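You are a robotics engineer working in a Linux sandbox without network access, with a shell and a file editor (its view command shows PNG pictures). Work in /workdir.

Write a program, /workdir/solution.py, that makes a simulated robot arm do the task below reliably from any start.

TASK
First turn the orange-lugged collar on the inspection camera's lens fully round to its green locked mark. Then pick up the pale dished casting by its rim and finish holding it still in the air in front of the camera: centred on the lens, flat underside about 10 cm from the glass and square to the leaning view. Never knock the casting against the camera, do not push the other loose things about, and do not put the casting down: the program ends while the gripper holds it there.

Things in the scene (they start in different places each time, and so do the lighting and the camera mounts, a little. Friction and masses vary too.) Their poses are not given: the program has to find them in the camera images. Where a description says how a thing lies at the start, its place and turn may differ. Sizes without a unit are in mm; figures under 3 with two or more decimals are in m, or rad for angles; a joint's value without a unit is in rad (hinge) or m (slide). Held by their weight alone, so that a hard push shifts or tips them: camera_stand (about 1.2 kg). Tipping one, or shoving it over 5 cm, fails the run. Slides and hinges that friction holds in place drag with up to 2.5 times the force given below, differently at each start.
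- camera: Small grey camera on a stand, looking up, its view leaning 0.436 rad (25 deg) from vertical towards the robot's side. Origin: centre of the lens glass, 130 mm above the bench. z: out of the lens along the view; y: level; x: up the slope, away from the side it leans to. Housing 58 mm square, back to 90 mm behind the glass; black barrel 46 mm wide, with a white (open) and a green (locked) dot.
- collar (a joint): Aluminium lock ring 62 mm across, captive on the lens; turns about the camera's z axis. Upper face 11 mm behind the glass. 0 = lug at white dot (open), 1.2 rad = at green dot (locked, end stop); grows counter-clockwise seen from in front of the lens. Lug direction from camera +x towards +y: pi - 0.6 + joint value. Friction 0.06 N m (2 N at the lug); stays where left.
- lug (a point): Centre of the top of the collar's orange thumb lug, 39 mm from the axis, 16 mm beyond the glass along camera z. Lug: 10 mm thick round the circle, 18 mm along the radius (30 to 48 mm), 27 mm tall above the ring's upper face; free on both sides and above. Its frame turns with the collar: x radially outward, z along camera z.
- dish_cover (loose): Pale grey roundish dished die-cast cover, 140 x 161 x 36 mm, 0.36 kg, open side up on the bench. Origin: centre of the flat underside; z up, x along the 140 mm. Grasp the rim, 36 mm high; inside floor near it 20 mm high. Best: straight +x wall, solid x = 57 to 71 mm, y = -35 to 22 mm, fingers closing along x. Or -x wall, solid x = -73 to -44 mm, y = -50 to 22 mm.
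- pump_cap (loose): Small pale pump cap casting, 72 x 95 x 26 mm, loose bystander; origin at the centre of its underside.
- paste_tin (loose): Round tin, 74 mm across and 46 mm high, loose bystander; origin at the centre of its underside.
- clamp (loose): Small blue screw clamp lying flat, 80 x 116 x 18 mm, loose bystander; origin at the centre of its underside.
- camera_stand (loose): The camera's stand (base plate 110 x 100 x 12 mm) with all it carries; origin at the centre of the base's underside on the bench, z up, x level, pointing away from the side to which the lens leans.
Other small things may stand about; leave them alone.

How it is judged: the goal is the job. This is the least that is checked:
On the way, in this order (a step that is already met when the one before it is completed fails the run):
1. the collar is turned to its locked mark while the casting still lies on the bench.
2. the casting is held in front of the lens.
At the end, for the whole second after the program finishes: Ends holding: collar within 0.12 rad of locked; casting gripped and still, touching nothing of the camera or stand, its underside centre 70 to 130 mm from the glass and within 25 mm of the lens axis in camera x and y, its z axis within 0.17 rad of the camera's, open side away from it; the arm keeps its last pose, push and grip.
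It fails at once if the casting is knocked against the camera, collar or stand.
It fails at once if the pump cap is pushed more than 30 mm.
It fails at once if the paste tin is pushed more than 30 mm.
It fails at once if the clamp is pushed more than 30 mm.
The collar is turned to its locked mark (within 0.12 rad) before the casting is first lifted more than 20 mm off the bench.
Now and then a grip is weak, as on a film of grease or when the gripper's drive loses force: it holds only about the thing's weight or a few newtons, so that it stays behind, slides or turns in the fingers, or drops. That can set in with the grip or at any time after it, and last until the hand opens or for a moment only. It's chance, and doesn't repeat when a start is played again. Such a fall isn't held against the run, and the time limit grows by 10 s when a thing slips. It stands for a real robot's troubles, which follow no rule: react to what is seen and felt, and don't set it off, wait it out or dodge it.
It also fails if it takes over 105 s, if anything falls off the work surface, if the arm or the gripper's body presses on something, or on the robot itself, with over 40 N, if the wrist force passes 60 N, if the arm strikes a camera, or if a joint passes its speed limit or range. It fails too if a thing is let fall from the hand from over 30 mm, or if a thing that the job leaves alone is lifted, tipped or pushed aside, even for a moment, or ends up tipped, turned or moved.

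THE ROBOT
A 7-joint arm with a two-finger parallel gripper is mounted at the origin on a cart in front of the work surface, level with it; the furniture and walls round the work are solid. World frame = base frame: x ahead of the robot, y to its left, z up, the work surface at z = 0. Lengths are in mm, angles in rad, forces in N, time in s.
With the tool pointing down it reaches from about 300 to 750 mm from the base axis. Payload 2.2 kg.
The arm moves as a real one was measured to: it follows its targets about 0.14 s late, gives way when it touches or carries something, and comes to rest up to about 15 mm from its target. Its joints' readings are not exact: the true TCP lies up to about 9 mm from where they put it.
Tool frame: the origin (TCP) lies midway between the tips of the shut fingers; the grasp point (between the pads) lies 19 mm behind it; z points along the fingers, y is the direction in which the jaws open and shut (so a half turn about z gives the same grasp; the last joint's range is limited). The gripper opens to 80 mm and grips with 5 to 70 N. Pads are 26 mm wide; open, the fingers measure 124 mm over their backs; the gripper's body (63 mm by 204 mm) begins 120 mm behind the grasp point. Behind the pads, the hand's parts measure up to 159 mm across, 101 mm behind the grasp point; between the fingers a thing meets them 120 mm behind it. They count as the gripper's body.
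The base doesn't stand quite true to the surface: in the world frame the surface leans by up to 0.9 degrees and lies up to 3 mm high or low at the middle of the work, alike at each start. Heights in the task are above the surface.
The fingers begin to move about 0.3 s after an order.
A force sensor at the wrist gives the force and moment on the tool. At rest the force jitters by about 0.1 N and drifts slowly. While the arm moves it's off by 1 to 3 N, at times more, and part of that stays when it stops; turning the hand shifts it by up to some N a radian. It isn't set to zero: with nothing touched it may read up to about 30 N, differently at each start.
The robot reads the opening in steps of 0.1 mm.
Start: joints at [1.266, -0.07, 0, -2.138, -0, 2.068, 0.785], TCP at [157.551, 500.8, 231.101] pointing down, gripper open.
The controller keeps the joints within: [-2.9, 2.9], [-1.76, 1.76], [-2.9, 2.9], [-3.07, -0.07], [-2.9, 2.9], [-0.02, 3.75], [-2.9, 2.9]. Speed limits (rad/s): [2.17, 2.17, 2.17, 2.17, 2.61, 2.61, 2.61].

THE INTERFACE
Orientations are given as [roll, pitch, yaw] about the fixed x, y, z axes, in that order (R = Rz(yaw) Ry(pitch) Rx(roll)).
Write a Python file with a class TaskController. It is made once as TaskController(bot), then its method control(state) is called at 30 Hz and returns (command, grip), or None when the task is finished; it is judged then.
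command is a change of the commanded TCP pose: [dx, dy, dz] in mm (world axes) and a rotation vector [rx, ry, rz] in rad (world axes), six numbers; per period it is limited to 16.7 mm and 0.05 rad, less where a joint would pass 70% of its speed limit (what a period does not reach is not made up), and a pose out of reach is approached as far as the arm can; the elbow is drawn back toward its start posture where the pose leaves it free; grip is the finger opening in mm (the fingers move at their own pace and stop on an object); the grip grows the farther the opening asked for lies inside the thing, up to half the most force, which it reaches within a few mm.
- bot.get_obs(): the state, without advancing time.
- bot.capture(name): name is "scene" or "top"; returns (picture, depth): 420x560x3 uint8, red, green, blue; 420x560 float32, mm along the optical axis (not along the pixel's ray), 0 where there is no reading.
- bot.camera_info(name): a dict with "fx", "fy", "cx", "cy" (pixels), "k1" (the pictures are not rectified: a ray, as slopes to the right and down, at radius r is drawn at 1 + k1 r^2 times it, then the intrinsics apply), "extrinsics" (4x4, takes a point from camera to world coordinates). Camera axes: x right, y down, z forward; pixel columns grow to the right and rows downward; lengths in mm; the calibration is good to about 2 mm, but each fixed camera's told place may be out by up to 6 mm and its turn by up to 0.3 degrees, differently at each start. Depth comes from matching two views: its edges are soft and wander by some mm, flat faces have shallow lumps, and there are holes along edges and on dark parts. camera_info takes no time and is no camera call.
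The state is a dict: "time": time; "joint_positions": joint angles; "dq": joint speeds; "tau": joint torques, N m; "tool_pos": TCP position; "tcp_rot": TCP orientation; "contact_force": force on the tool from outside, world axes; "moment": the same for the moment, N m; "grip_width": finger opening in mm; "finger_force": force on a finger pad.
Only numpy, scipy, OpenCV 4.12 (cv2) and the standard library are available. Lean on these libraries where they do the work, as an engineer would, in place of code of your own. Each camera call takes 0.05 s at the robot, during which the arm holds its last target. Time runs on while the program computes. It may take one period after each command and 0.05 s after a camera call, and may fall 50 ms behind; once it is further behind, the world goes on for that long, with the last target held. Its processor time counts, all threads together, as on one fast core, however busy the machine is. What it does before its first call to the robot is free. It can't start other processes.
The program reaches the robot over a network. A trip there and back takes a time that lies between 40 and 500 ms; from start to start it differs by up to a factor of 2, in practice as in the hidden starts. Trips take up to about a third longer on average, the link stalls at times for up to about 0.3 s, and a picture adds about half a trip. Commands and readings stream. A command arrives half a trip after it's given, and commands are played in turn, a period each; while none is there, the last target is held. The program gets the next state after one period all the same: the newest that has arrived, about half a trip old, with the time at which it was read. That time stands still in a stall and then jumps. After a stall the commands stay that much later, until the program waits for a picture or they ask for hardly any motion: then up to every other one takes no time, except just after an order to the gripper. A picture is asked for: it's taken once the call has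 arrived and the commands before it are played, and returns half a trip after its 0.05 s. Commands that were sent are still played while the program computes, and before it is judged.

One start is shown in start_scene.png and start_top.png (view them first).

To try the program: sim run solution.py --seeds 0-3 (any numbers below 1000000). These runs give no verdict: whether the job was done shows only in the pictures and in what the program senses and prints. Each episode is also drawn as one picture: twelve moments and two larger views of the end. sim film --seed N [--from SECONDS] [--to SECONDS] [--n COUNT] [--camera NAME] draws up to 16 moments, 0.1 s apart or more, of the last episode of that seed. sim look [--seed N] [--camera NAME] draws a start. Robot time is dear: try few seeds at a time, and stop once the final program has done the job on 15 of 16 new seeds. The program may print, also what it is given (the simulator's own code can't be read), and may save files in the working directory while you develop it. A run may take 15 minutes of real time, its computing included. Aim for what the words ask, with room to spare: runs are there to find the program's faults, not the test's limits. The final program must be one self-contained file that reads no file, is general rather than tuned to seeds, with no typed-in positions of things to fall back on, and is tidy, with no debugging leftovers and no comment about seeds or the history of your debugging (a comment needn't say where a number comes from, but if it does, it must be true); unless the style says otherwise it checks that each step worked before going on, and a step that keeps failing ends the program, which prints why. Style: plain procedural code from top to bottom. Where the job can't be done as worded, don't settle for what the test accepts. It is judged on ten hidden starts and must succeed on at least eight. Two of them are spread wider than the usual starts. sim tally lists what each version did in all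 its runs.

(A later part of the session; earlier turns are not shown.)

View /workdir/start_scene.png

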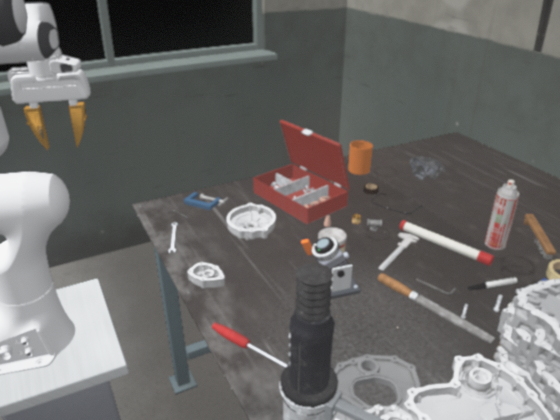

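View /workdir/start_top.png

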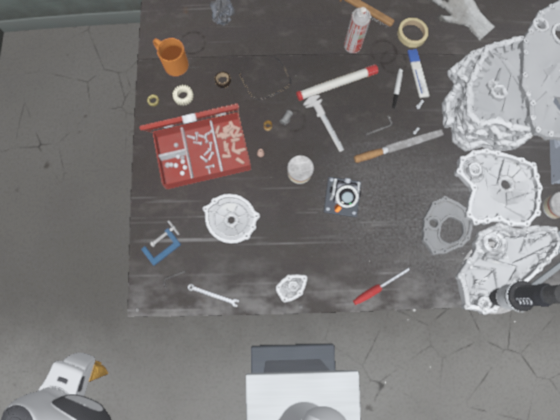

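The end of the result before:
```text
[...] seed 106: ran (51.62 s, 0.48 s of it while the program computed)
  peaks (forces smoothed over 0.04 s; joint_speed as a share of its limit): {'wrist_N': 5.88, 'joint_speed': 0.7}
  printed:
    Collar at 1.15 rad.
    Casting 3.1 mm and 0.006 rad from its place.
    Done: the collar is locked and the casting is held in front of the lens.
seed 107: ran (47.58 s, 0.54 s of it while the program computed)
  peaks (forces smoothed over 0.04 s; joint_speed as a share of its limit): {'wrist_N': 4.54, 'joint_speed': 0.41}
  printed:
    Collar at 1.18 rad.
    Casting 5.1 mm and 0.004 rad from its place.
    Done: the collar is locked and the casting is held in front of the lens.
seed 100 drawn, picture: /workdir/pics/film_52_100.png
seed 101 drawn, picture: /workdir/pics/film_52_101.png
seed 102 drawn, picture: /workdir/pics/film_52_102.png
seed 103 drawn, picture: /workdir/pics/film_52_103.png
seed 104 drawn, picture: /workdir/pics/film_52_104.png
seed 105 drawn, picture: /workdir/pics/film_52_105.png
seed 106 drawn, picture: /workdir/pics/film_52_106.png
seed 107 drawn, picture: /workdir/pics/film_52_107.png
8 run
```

```bash
cd /workdir; sim run solution.py --seeds 108-115; python3 - <<'E'
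import cv2,glob,numpy as np
ims=[]
for s in range(100,116):
    m=cv2.imread(sorted(glob.glob(f'/workdir/pics/film_*_{s}.png'))[-1]); c=m[700:1000,760:1100].copy(); c=cv2.resize(cv2.convertScaleAbs(c,alpha=1.5),(476,420)); cv2.putText(c,str(s),(5,25),0,.8,(0,255,255),2); ims.append(c)
cv2.imwrite('/workdir/pics/ends.png',np.vstack([np.hstack(ims[k:k+4]) for k in range(0,16,4)]))
E
```

View /workdir/pics/ends.png

```text
seed 108: ran (64.15 s, 0.54 s of it while the program computed)
  peaks (forces smoothed over 0.04 s; joint_speed as a share of its limit): {'wrist_N': 7.54, 'joint_speed': 0.48}
  printed:
    Collar at 1.20 rad.
    The grip feels weak; gripping again.
    Casting 4.3 mm and 0.083 rad from its place.
    Casting 4.9 mm and 0.084 rad from its place.
    Casting 1.4 mm and 0.005 rad from its place.
    Done: the collar is locked and the casting is held in front of the lens.
seed 109: ran (52.87 s, 0.48 s of it while the program computed)
  peaks (forces smoothed over 0.04 s; joint_speed as a share of its limit): {'wrist_N': 7.19, 'joint_speed': 0.53}
  printed:
    Collar at 1.21 rad.
    Casting 4.8 mm and 0.014 rad from its place.
    Done: the collar is locked and the casting is held in front of the lens.
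seed 110: ran (53.41 s, 0.48 s of it while the program computed)
  peaks (forces smoothed over 0.04 s; joint_speed as a share of its limit): {'wrist_N': 9.19, 'joint_speed': 0.53}
  printed:
    Collar at 1.20 rad.
    Casting 5.5 mm and 0.008 rad from its place.
    Done: the collar is locked and the casting is held in front of the lens.
seed 111: ran (49.84 s, 0.5 s of it while the program computed)
  peaks (forces smoothed over 0.04 s; joint_speed as a share of its limit): {'wrist_N': 5.99, 'joint_speed': 0.51}
  printed:
    Collar at 1.20 rad.
    Casting 3.0 mm and 0.023 rad from its place.
    Done: the collar is locked and the casting is held in front of the lens.
seed 112: ran (80.61 s, 0.89 s of it while the program computed)
  peaks (forces smoothed over 0.04 s; joint_speed as a share of its limit): {'wrist_N': 6.66, 'joint_speed': 0.51}
  printed:
    Collar at 1.20 rad.
    This try failed: the casting slipped in the fingers
    The grip feels weak; gripping again.
    Casting 7.9 mm and 0.010 rad from its place.
    Done: the collar is locked and the casting is held in front of the lens.
seed 113: ran (49.78 s, 0.49 s of it while the program computed)
  peaks (forces smoothed over 0.04 s; joint_speed as a share of its limit): {'wrist_N': 7.17, 'joint_speed': 0.37}
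  printed:
    Collar at 1.19 rad.
    Casting 1.5 mm and 0.006 rad from its place.
    Done: the collar is locked and the casting is held in front of the lens.
seed 114: ran (50.01 s, 0.53 s of it while the program computed)
  peaks (forces smoothed over 0.04 s; joint_speed as a share of its limit): {'wrist_N': 9.74, 'joint_speed': 0.69}
  printed:
    Collar at 1.20 rad.
    Casting 4.7 mm and 0.004 rad from its place.
    Done: the collar is locked and the casting is held in front of the lens.
seed 115: ran (54.06 s, 0.5 s of it while the program computed)
  peaks (forces smoothed over 0.04 s; joint_speed as a share of its limit): {'wrist_N': 7.56, 'joint_speed': 0.65}
  printed:
    Collar at 1.17 rad.
    Casting 3.6 mm and 0.005 rad from its place.
    Done: the collar is locked and the casting is held in front of the lens.
seed 108 drawn, picture: /workdir/pics/film_60_108.png
seed 109 drawn, picture: /workdir/pics/film_60_109.png
seed 110 drawn, picture: /workdir/pics/film_60_110.png
seed 111 drawn, picture: /workdir/pics/film_60_111.png
seed 112 drawn, picture: /workdir/pics/film_60_112.png
seed 113 drawn, picture: /workdir/pics/film_60_113.png
seed 114 drawn, picture: /workdir/pics/film_60_114.png
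seed 115 drawn, picture: /workdir/pics/film_60_115.png
8 run
```

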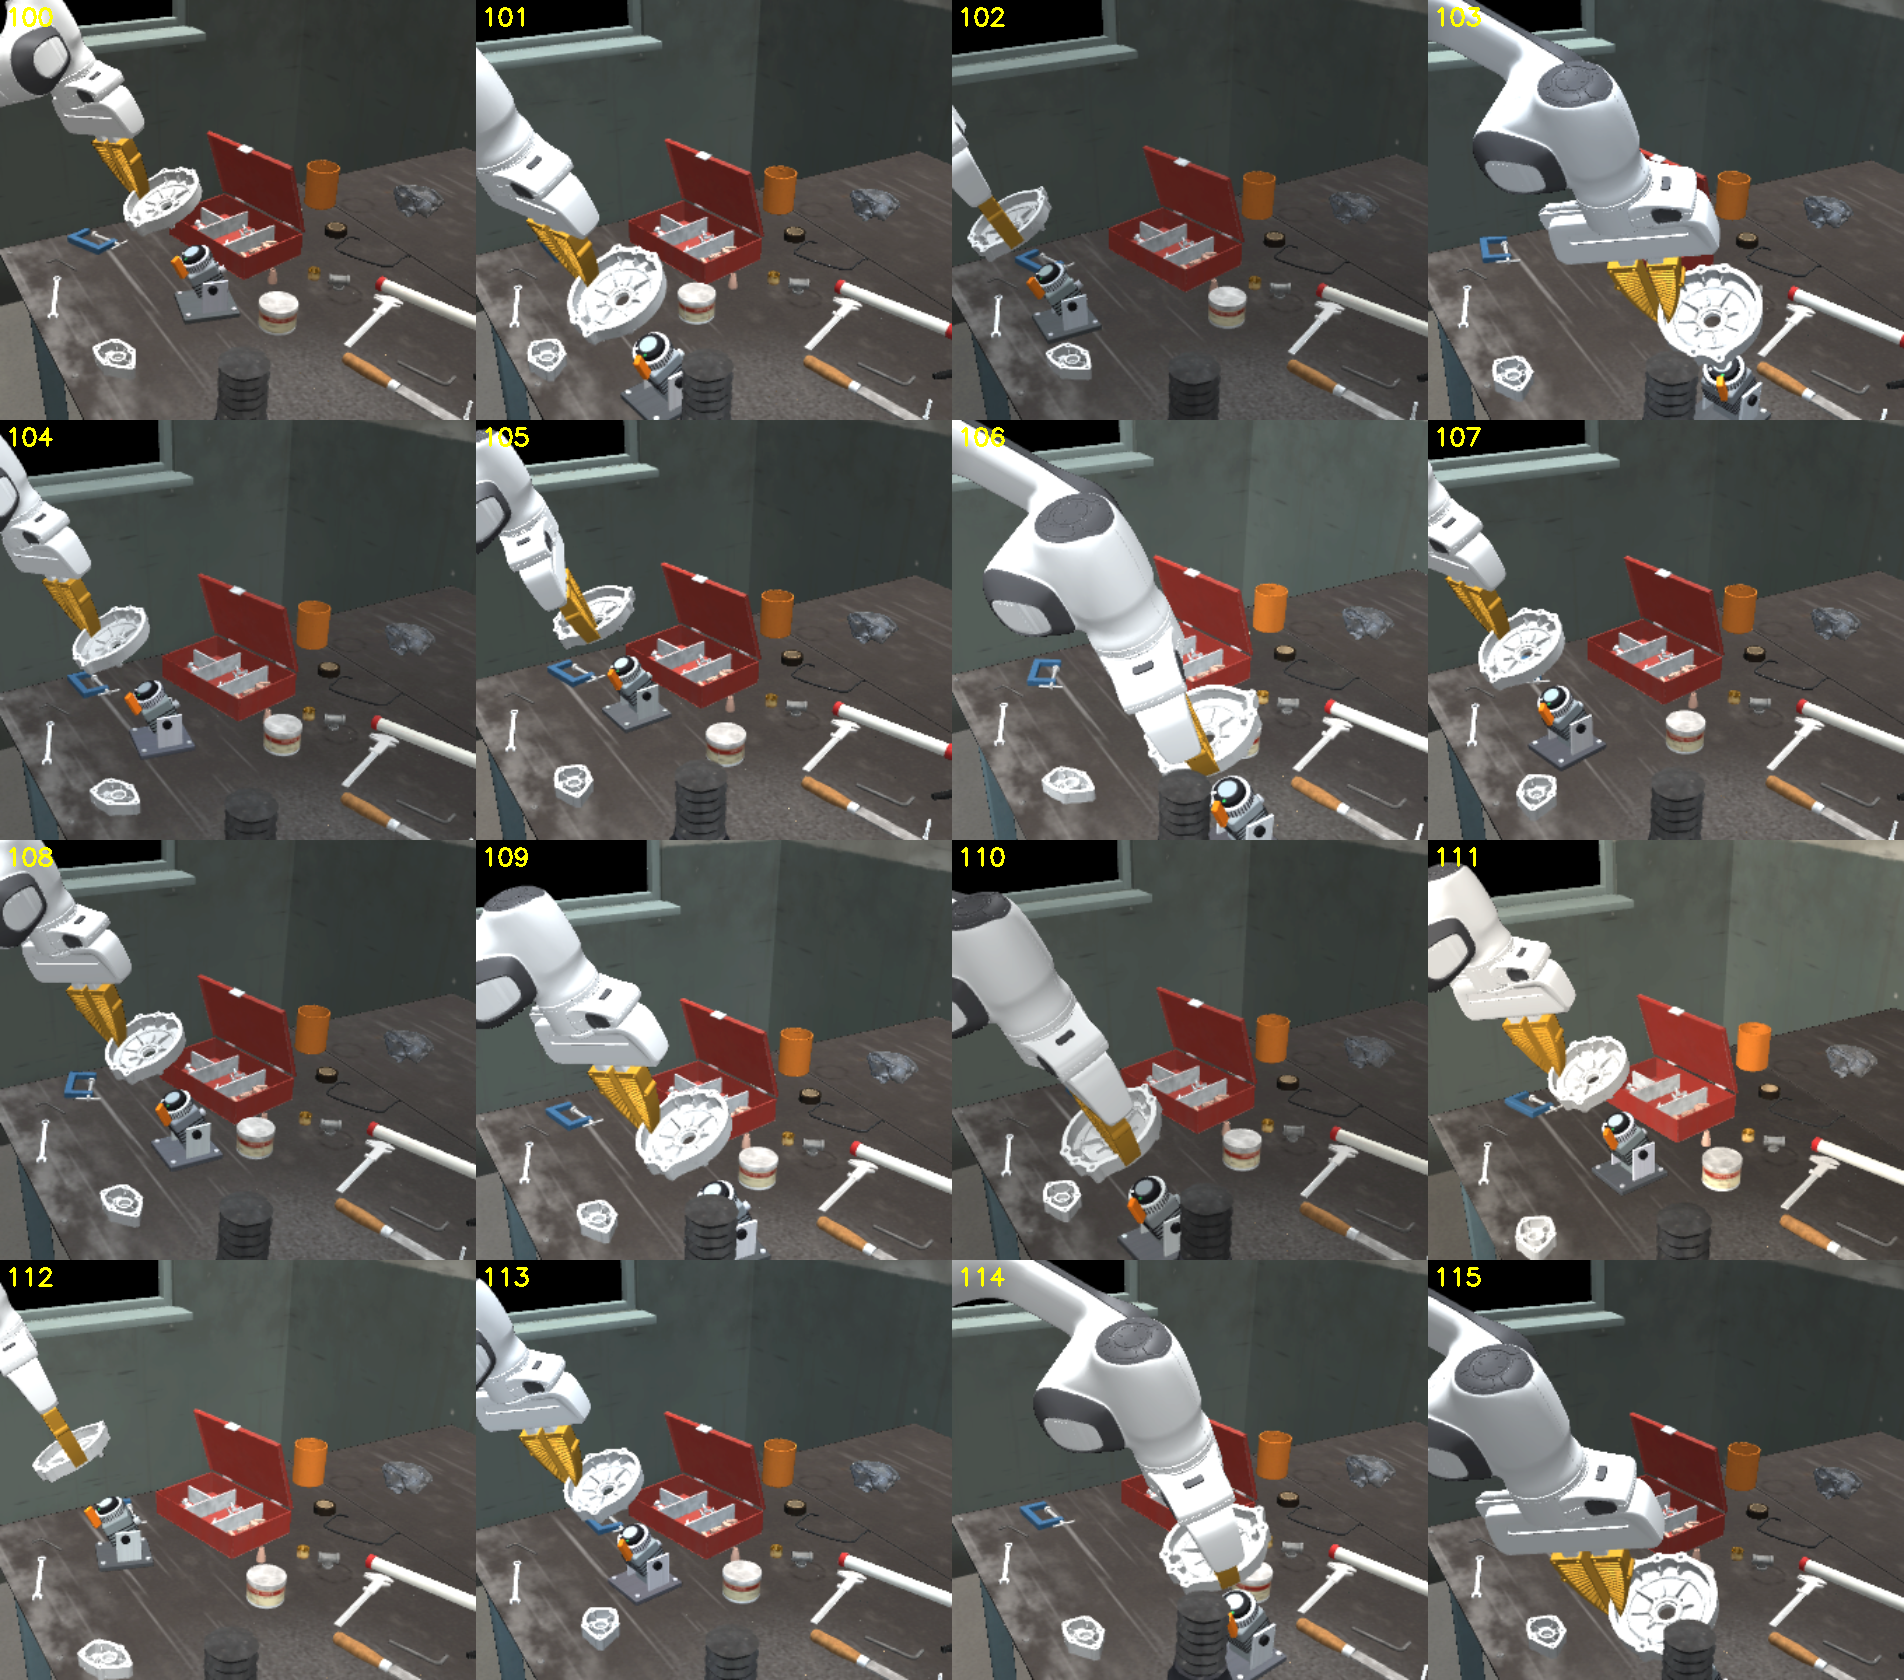

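```bash
cd /workdir; sim tally; sim film --seed 100 --from 35 --to 43 --n 8; sim film --seed 112 --from 35 --to 45 --n 8; ls -t pics | head -3
```

```text
version 1, dev/cap.py: 8 runs, on seeds 0-7; peak wrist force 0 N, highest fall 0 mm, largest shift of a thing to be left alone 0 mm
version 2, dev/x.py: 2 runs, on seeds 0,5; peak wrist force 60 N, highest fall 0 mm, largest shift of a thing to be left alone 0 mm
version 3, dev/x.py: 2 runs, on seeds 0,5; peak wrist force 6 N, highest fall 0 mm, largest shift of a thing to be left alone 0 mm
version 4, dev/x.py: 5 runs, on seeds 0-4; peak wrist force 8 N, highest fall 0 mm, largest shift of a thing to be left alone 0 mm
version 5, dev/x.py: 2 runs, on seeds 6-7; peak wrist force 8 N, highest fall 0 mm, largest shift of a thing to be left alone 0 mm
version 6, dev/x.py: 8 runs, on seeds 8-15; peak wrist force 9 N, highest fall 0 mm, largest shift of a thing to be left alone 0 mm
version 7, dev/x.py: 5 runs, on seeds 4,7-8,11,14; peak wrist force 13 N, highest fall 0 mm, largest shift of a thing to be left alone 0 mm
version 8, dev/x.py: 4 runs, on seeds 4,7-8,11; peak wrist force 8 N, highest fall 6 mm, largest shift of a thing to be left alone 0 mm
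version 9, dev/x.py: 6 runs, on seeds 11,16-20; peak wrist force 8 N, highest fall 0 mm, largest shift of a thing to be left alone 0 mm
version 10, dev/x.py: 1 runs, on seeds 11; peak wrist force 6 N, highest fall 0 mm, largest shift of a thing to be left alone 0 mm
version 11, dev/x.py: 1 runs, on seeds 16; peak wrist force 7 N, highest fall 0 mm, largest shift of a thing to be left alone 0 mm
version 12, solution.py as it stands: 16 runs, on seeds 100-115; peak wrist force 10 N, highest fall 78 mm, largest shift of a thing to be left alone 0 mm
picture: /workdir/pics/part_0_100.png
picture: /workdir/pics/part_1_112.png
part_1_112.png
part_0_100.png
ends.png
```

View /workdir/pics/part_0_100.png

View /workdir/pics/part_1_112.png

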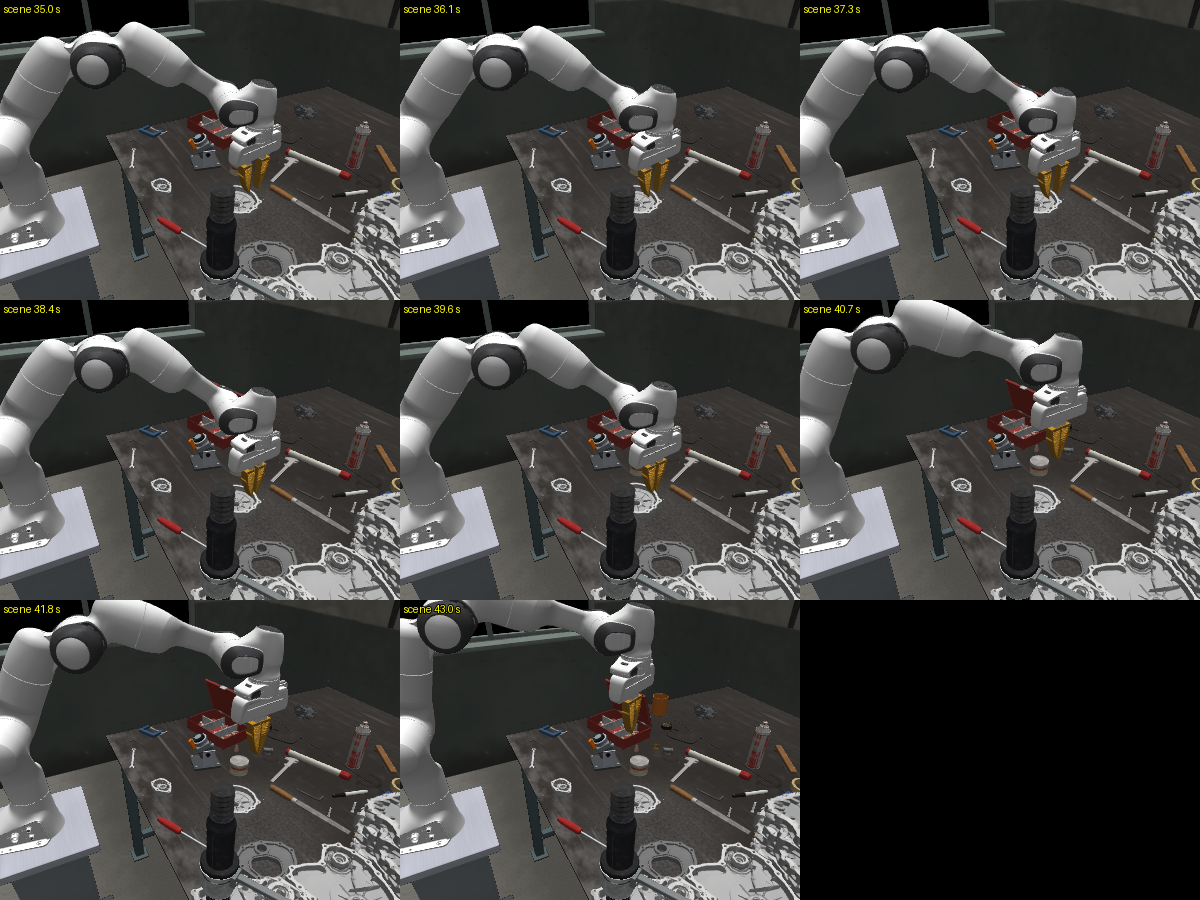

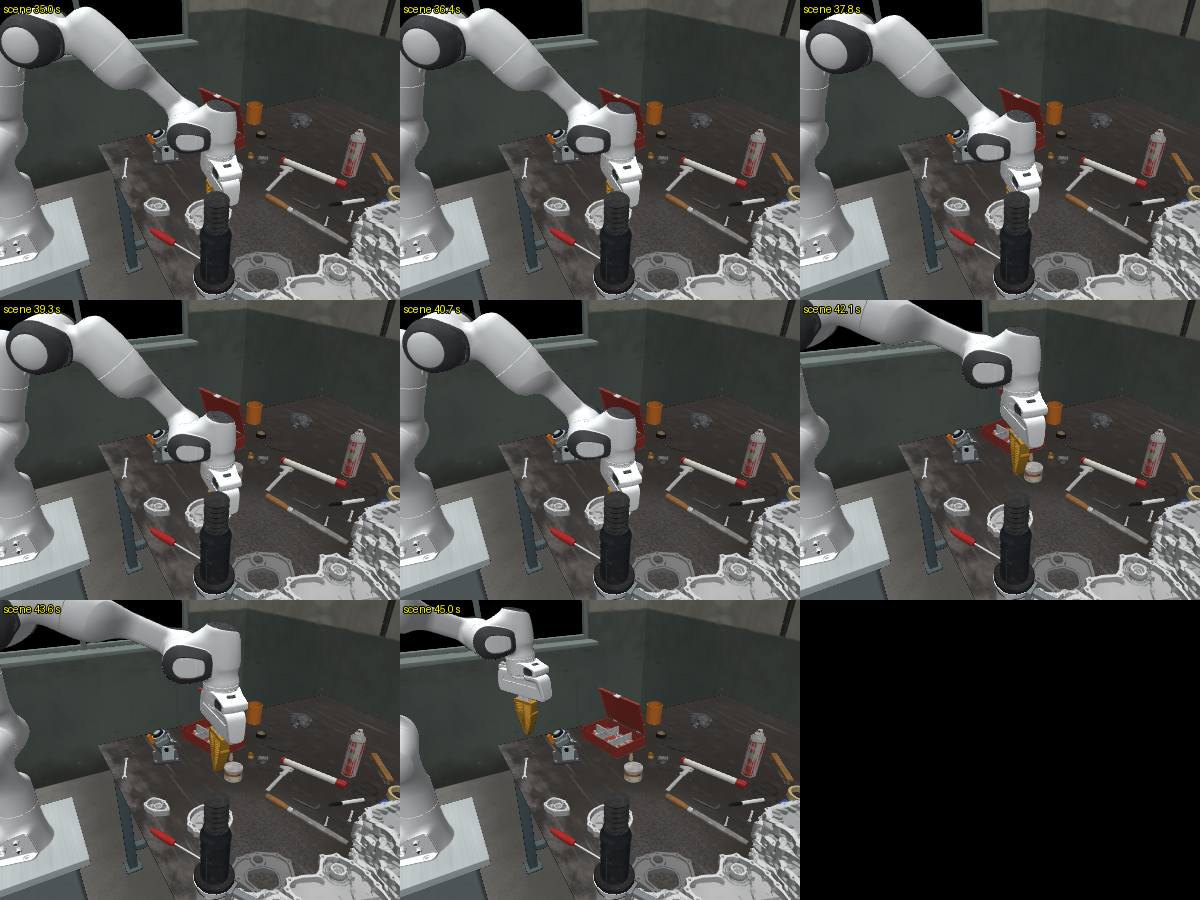

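```bash
cd /workdir; sim film --seed 112 --from 41.1 --to 42.2 --n 12; sim film --seed 100 --from 39.6 --to 40.7 --n 12; python3 - <<'E'
import cv2,glob,os,numpy as np
f=sorted(glob.glob('/workdir/pics/part_*'),key=os.path.getmtime)[-2:]; rows=[]
for p in f:
    m=cv2.imread(p); print(p,m.shape); n=m.shape[1]//400 if m.shape[0]%300==0 else 4; w=m.shape[1]//n; h=w*3//4
    t=[m[r*h:(r+1)*h,c*w:(c+1)*w] for r in range(m.shape[0]//h) for c in range(n)][:12]
    t=[cv2.resize(x[int(h*.4):int(h*.85),int(w*.42):int(w*.75)],(300,300)) for x in t]; rows+=[np.hstack(t[:6]),np.hstack(t[6:])]
cv2.imwrite('/workdir/pics/a.png',np.vstack(rows))
E
```

View /workdir/pics/a.png

```text
picture: /workdir/pics/part_2_112.png
picture: /workdir/pics/part_3_100.png
/workdir/pics/part_2_112.png (675, 1200, 3)
/workdir/pics/part_3_100.png (675, 1200, 3)
```

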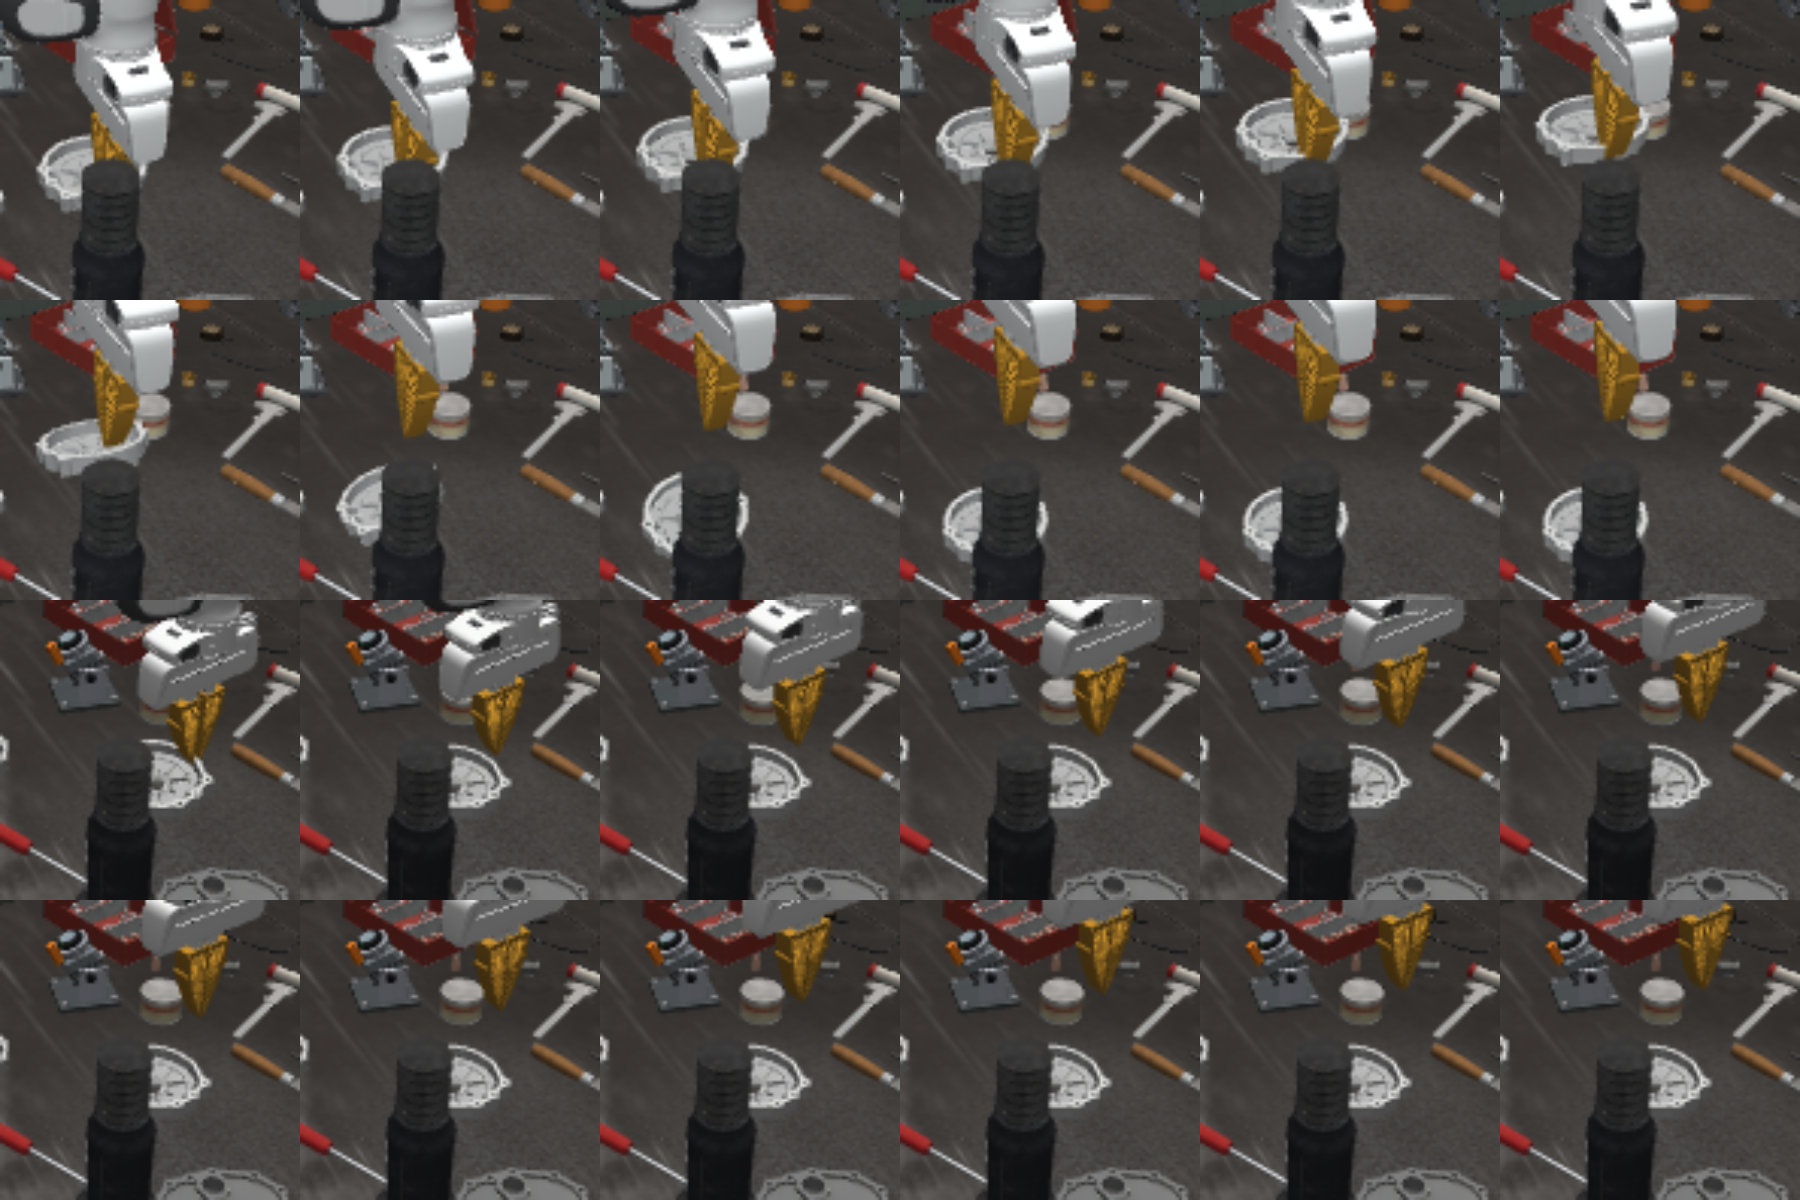

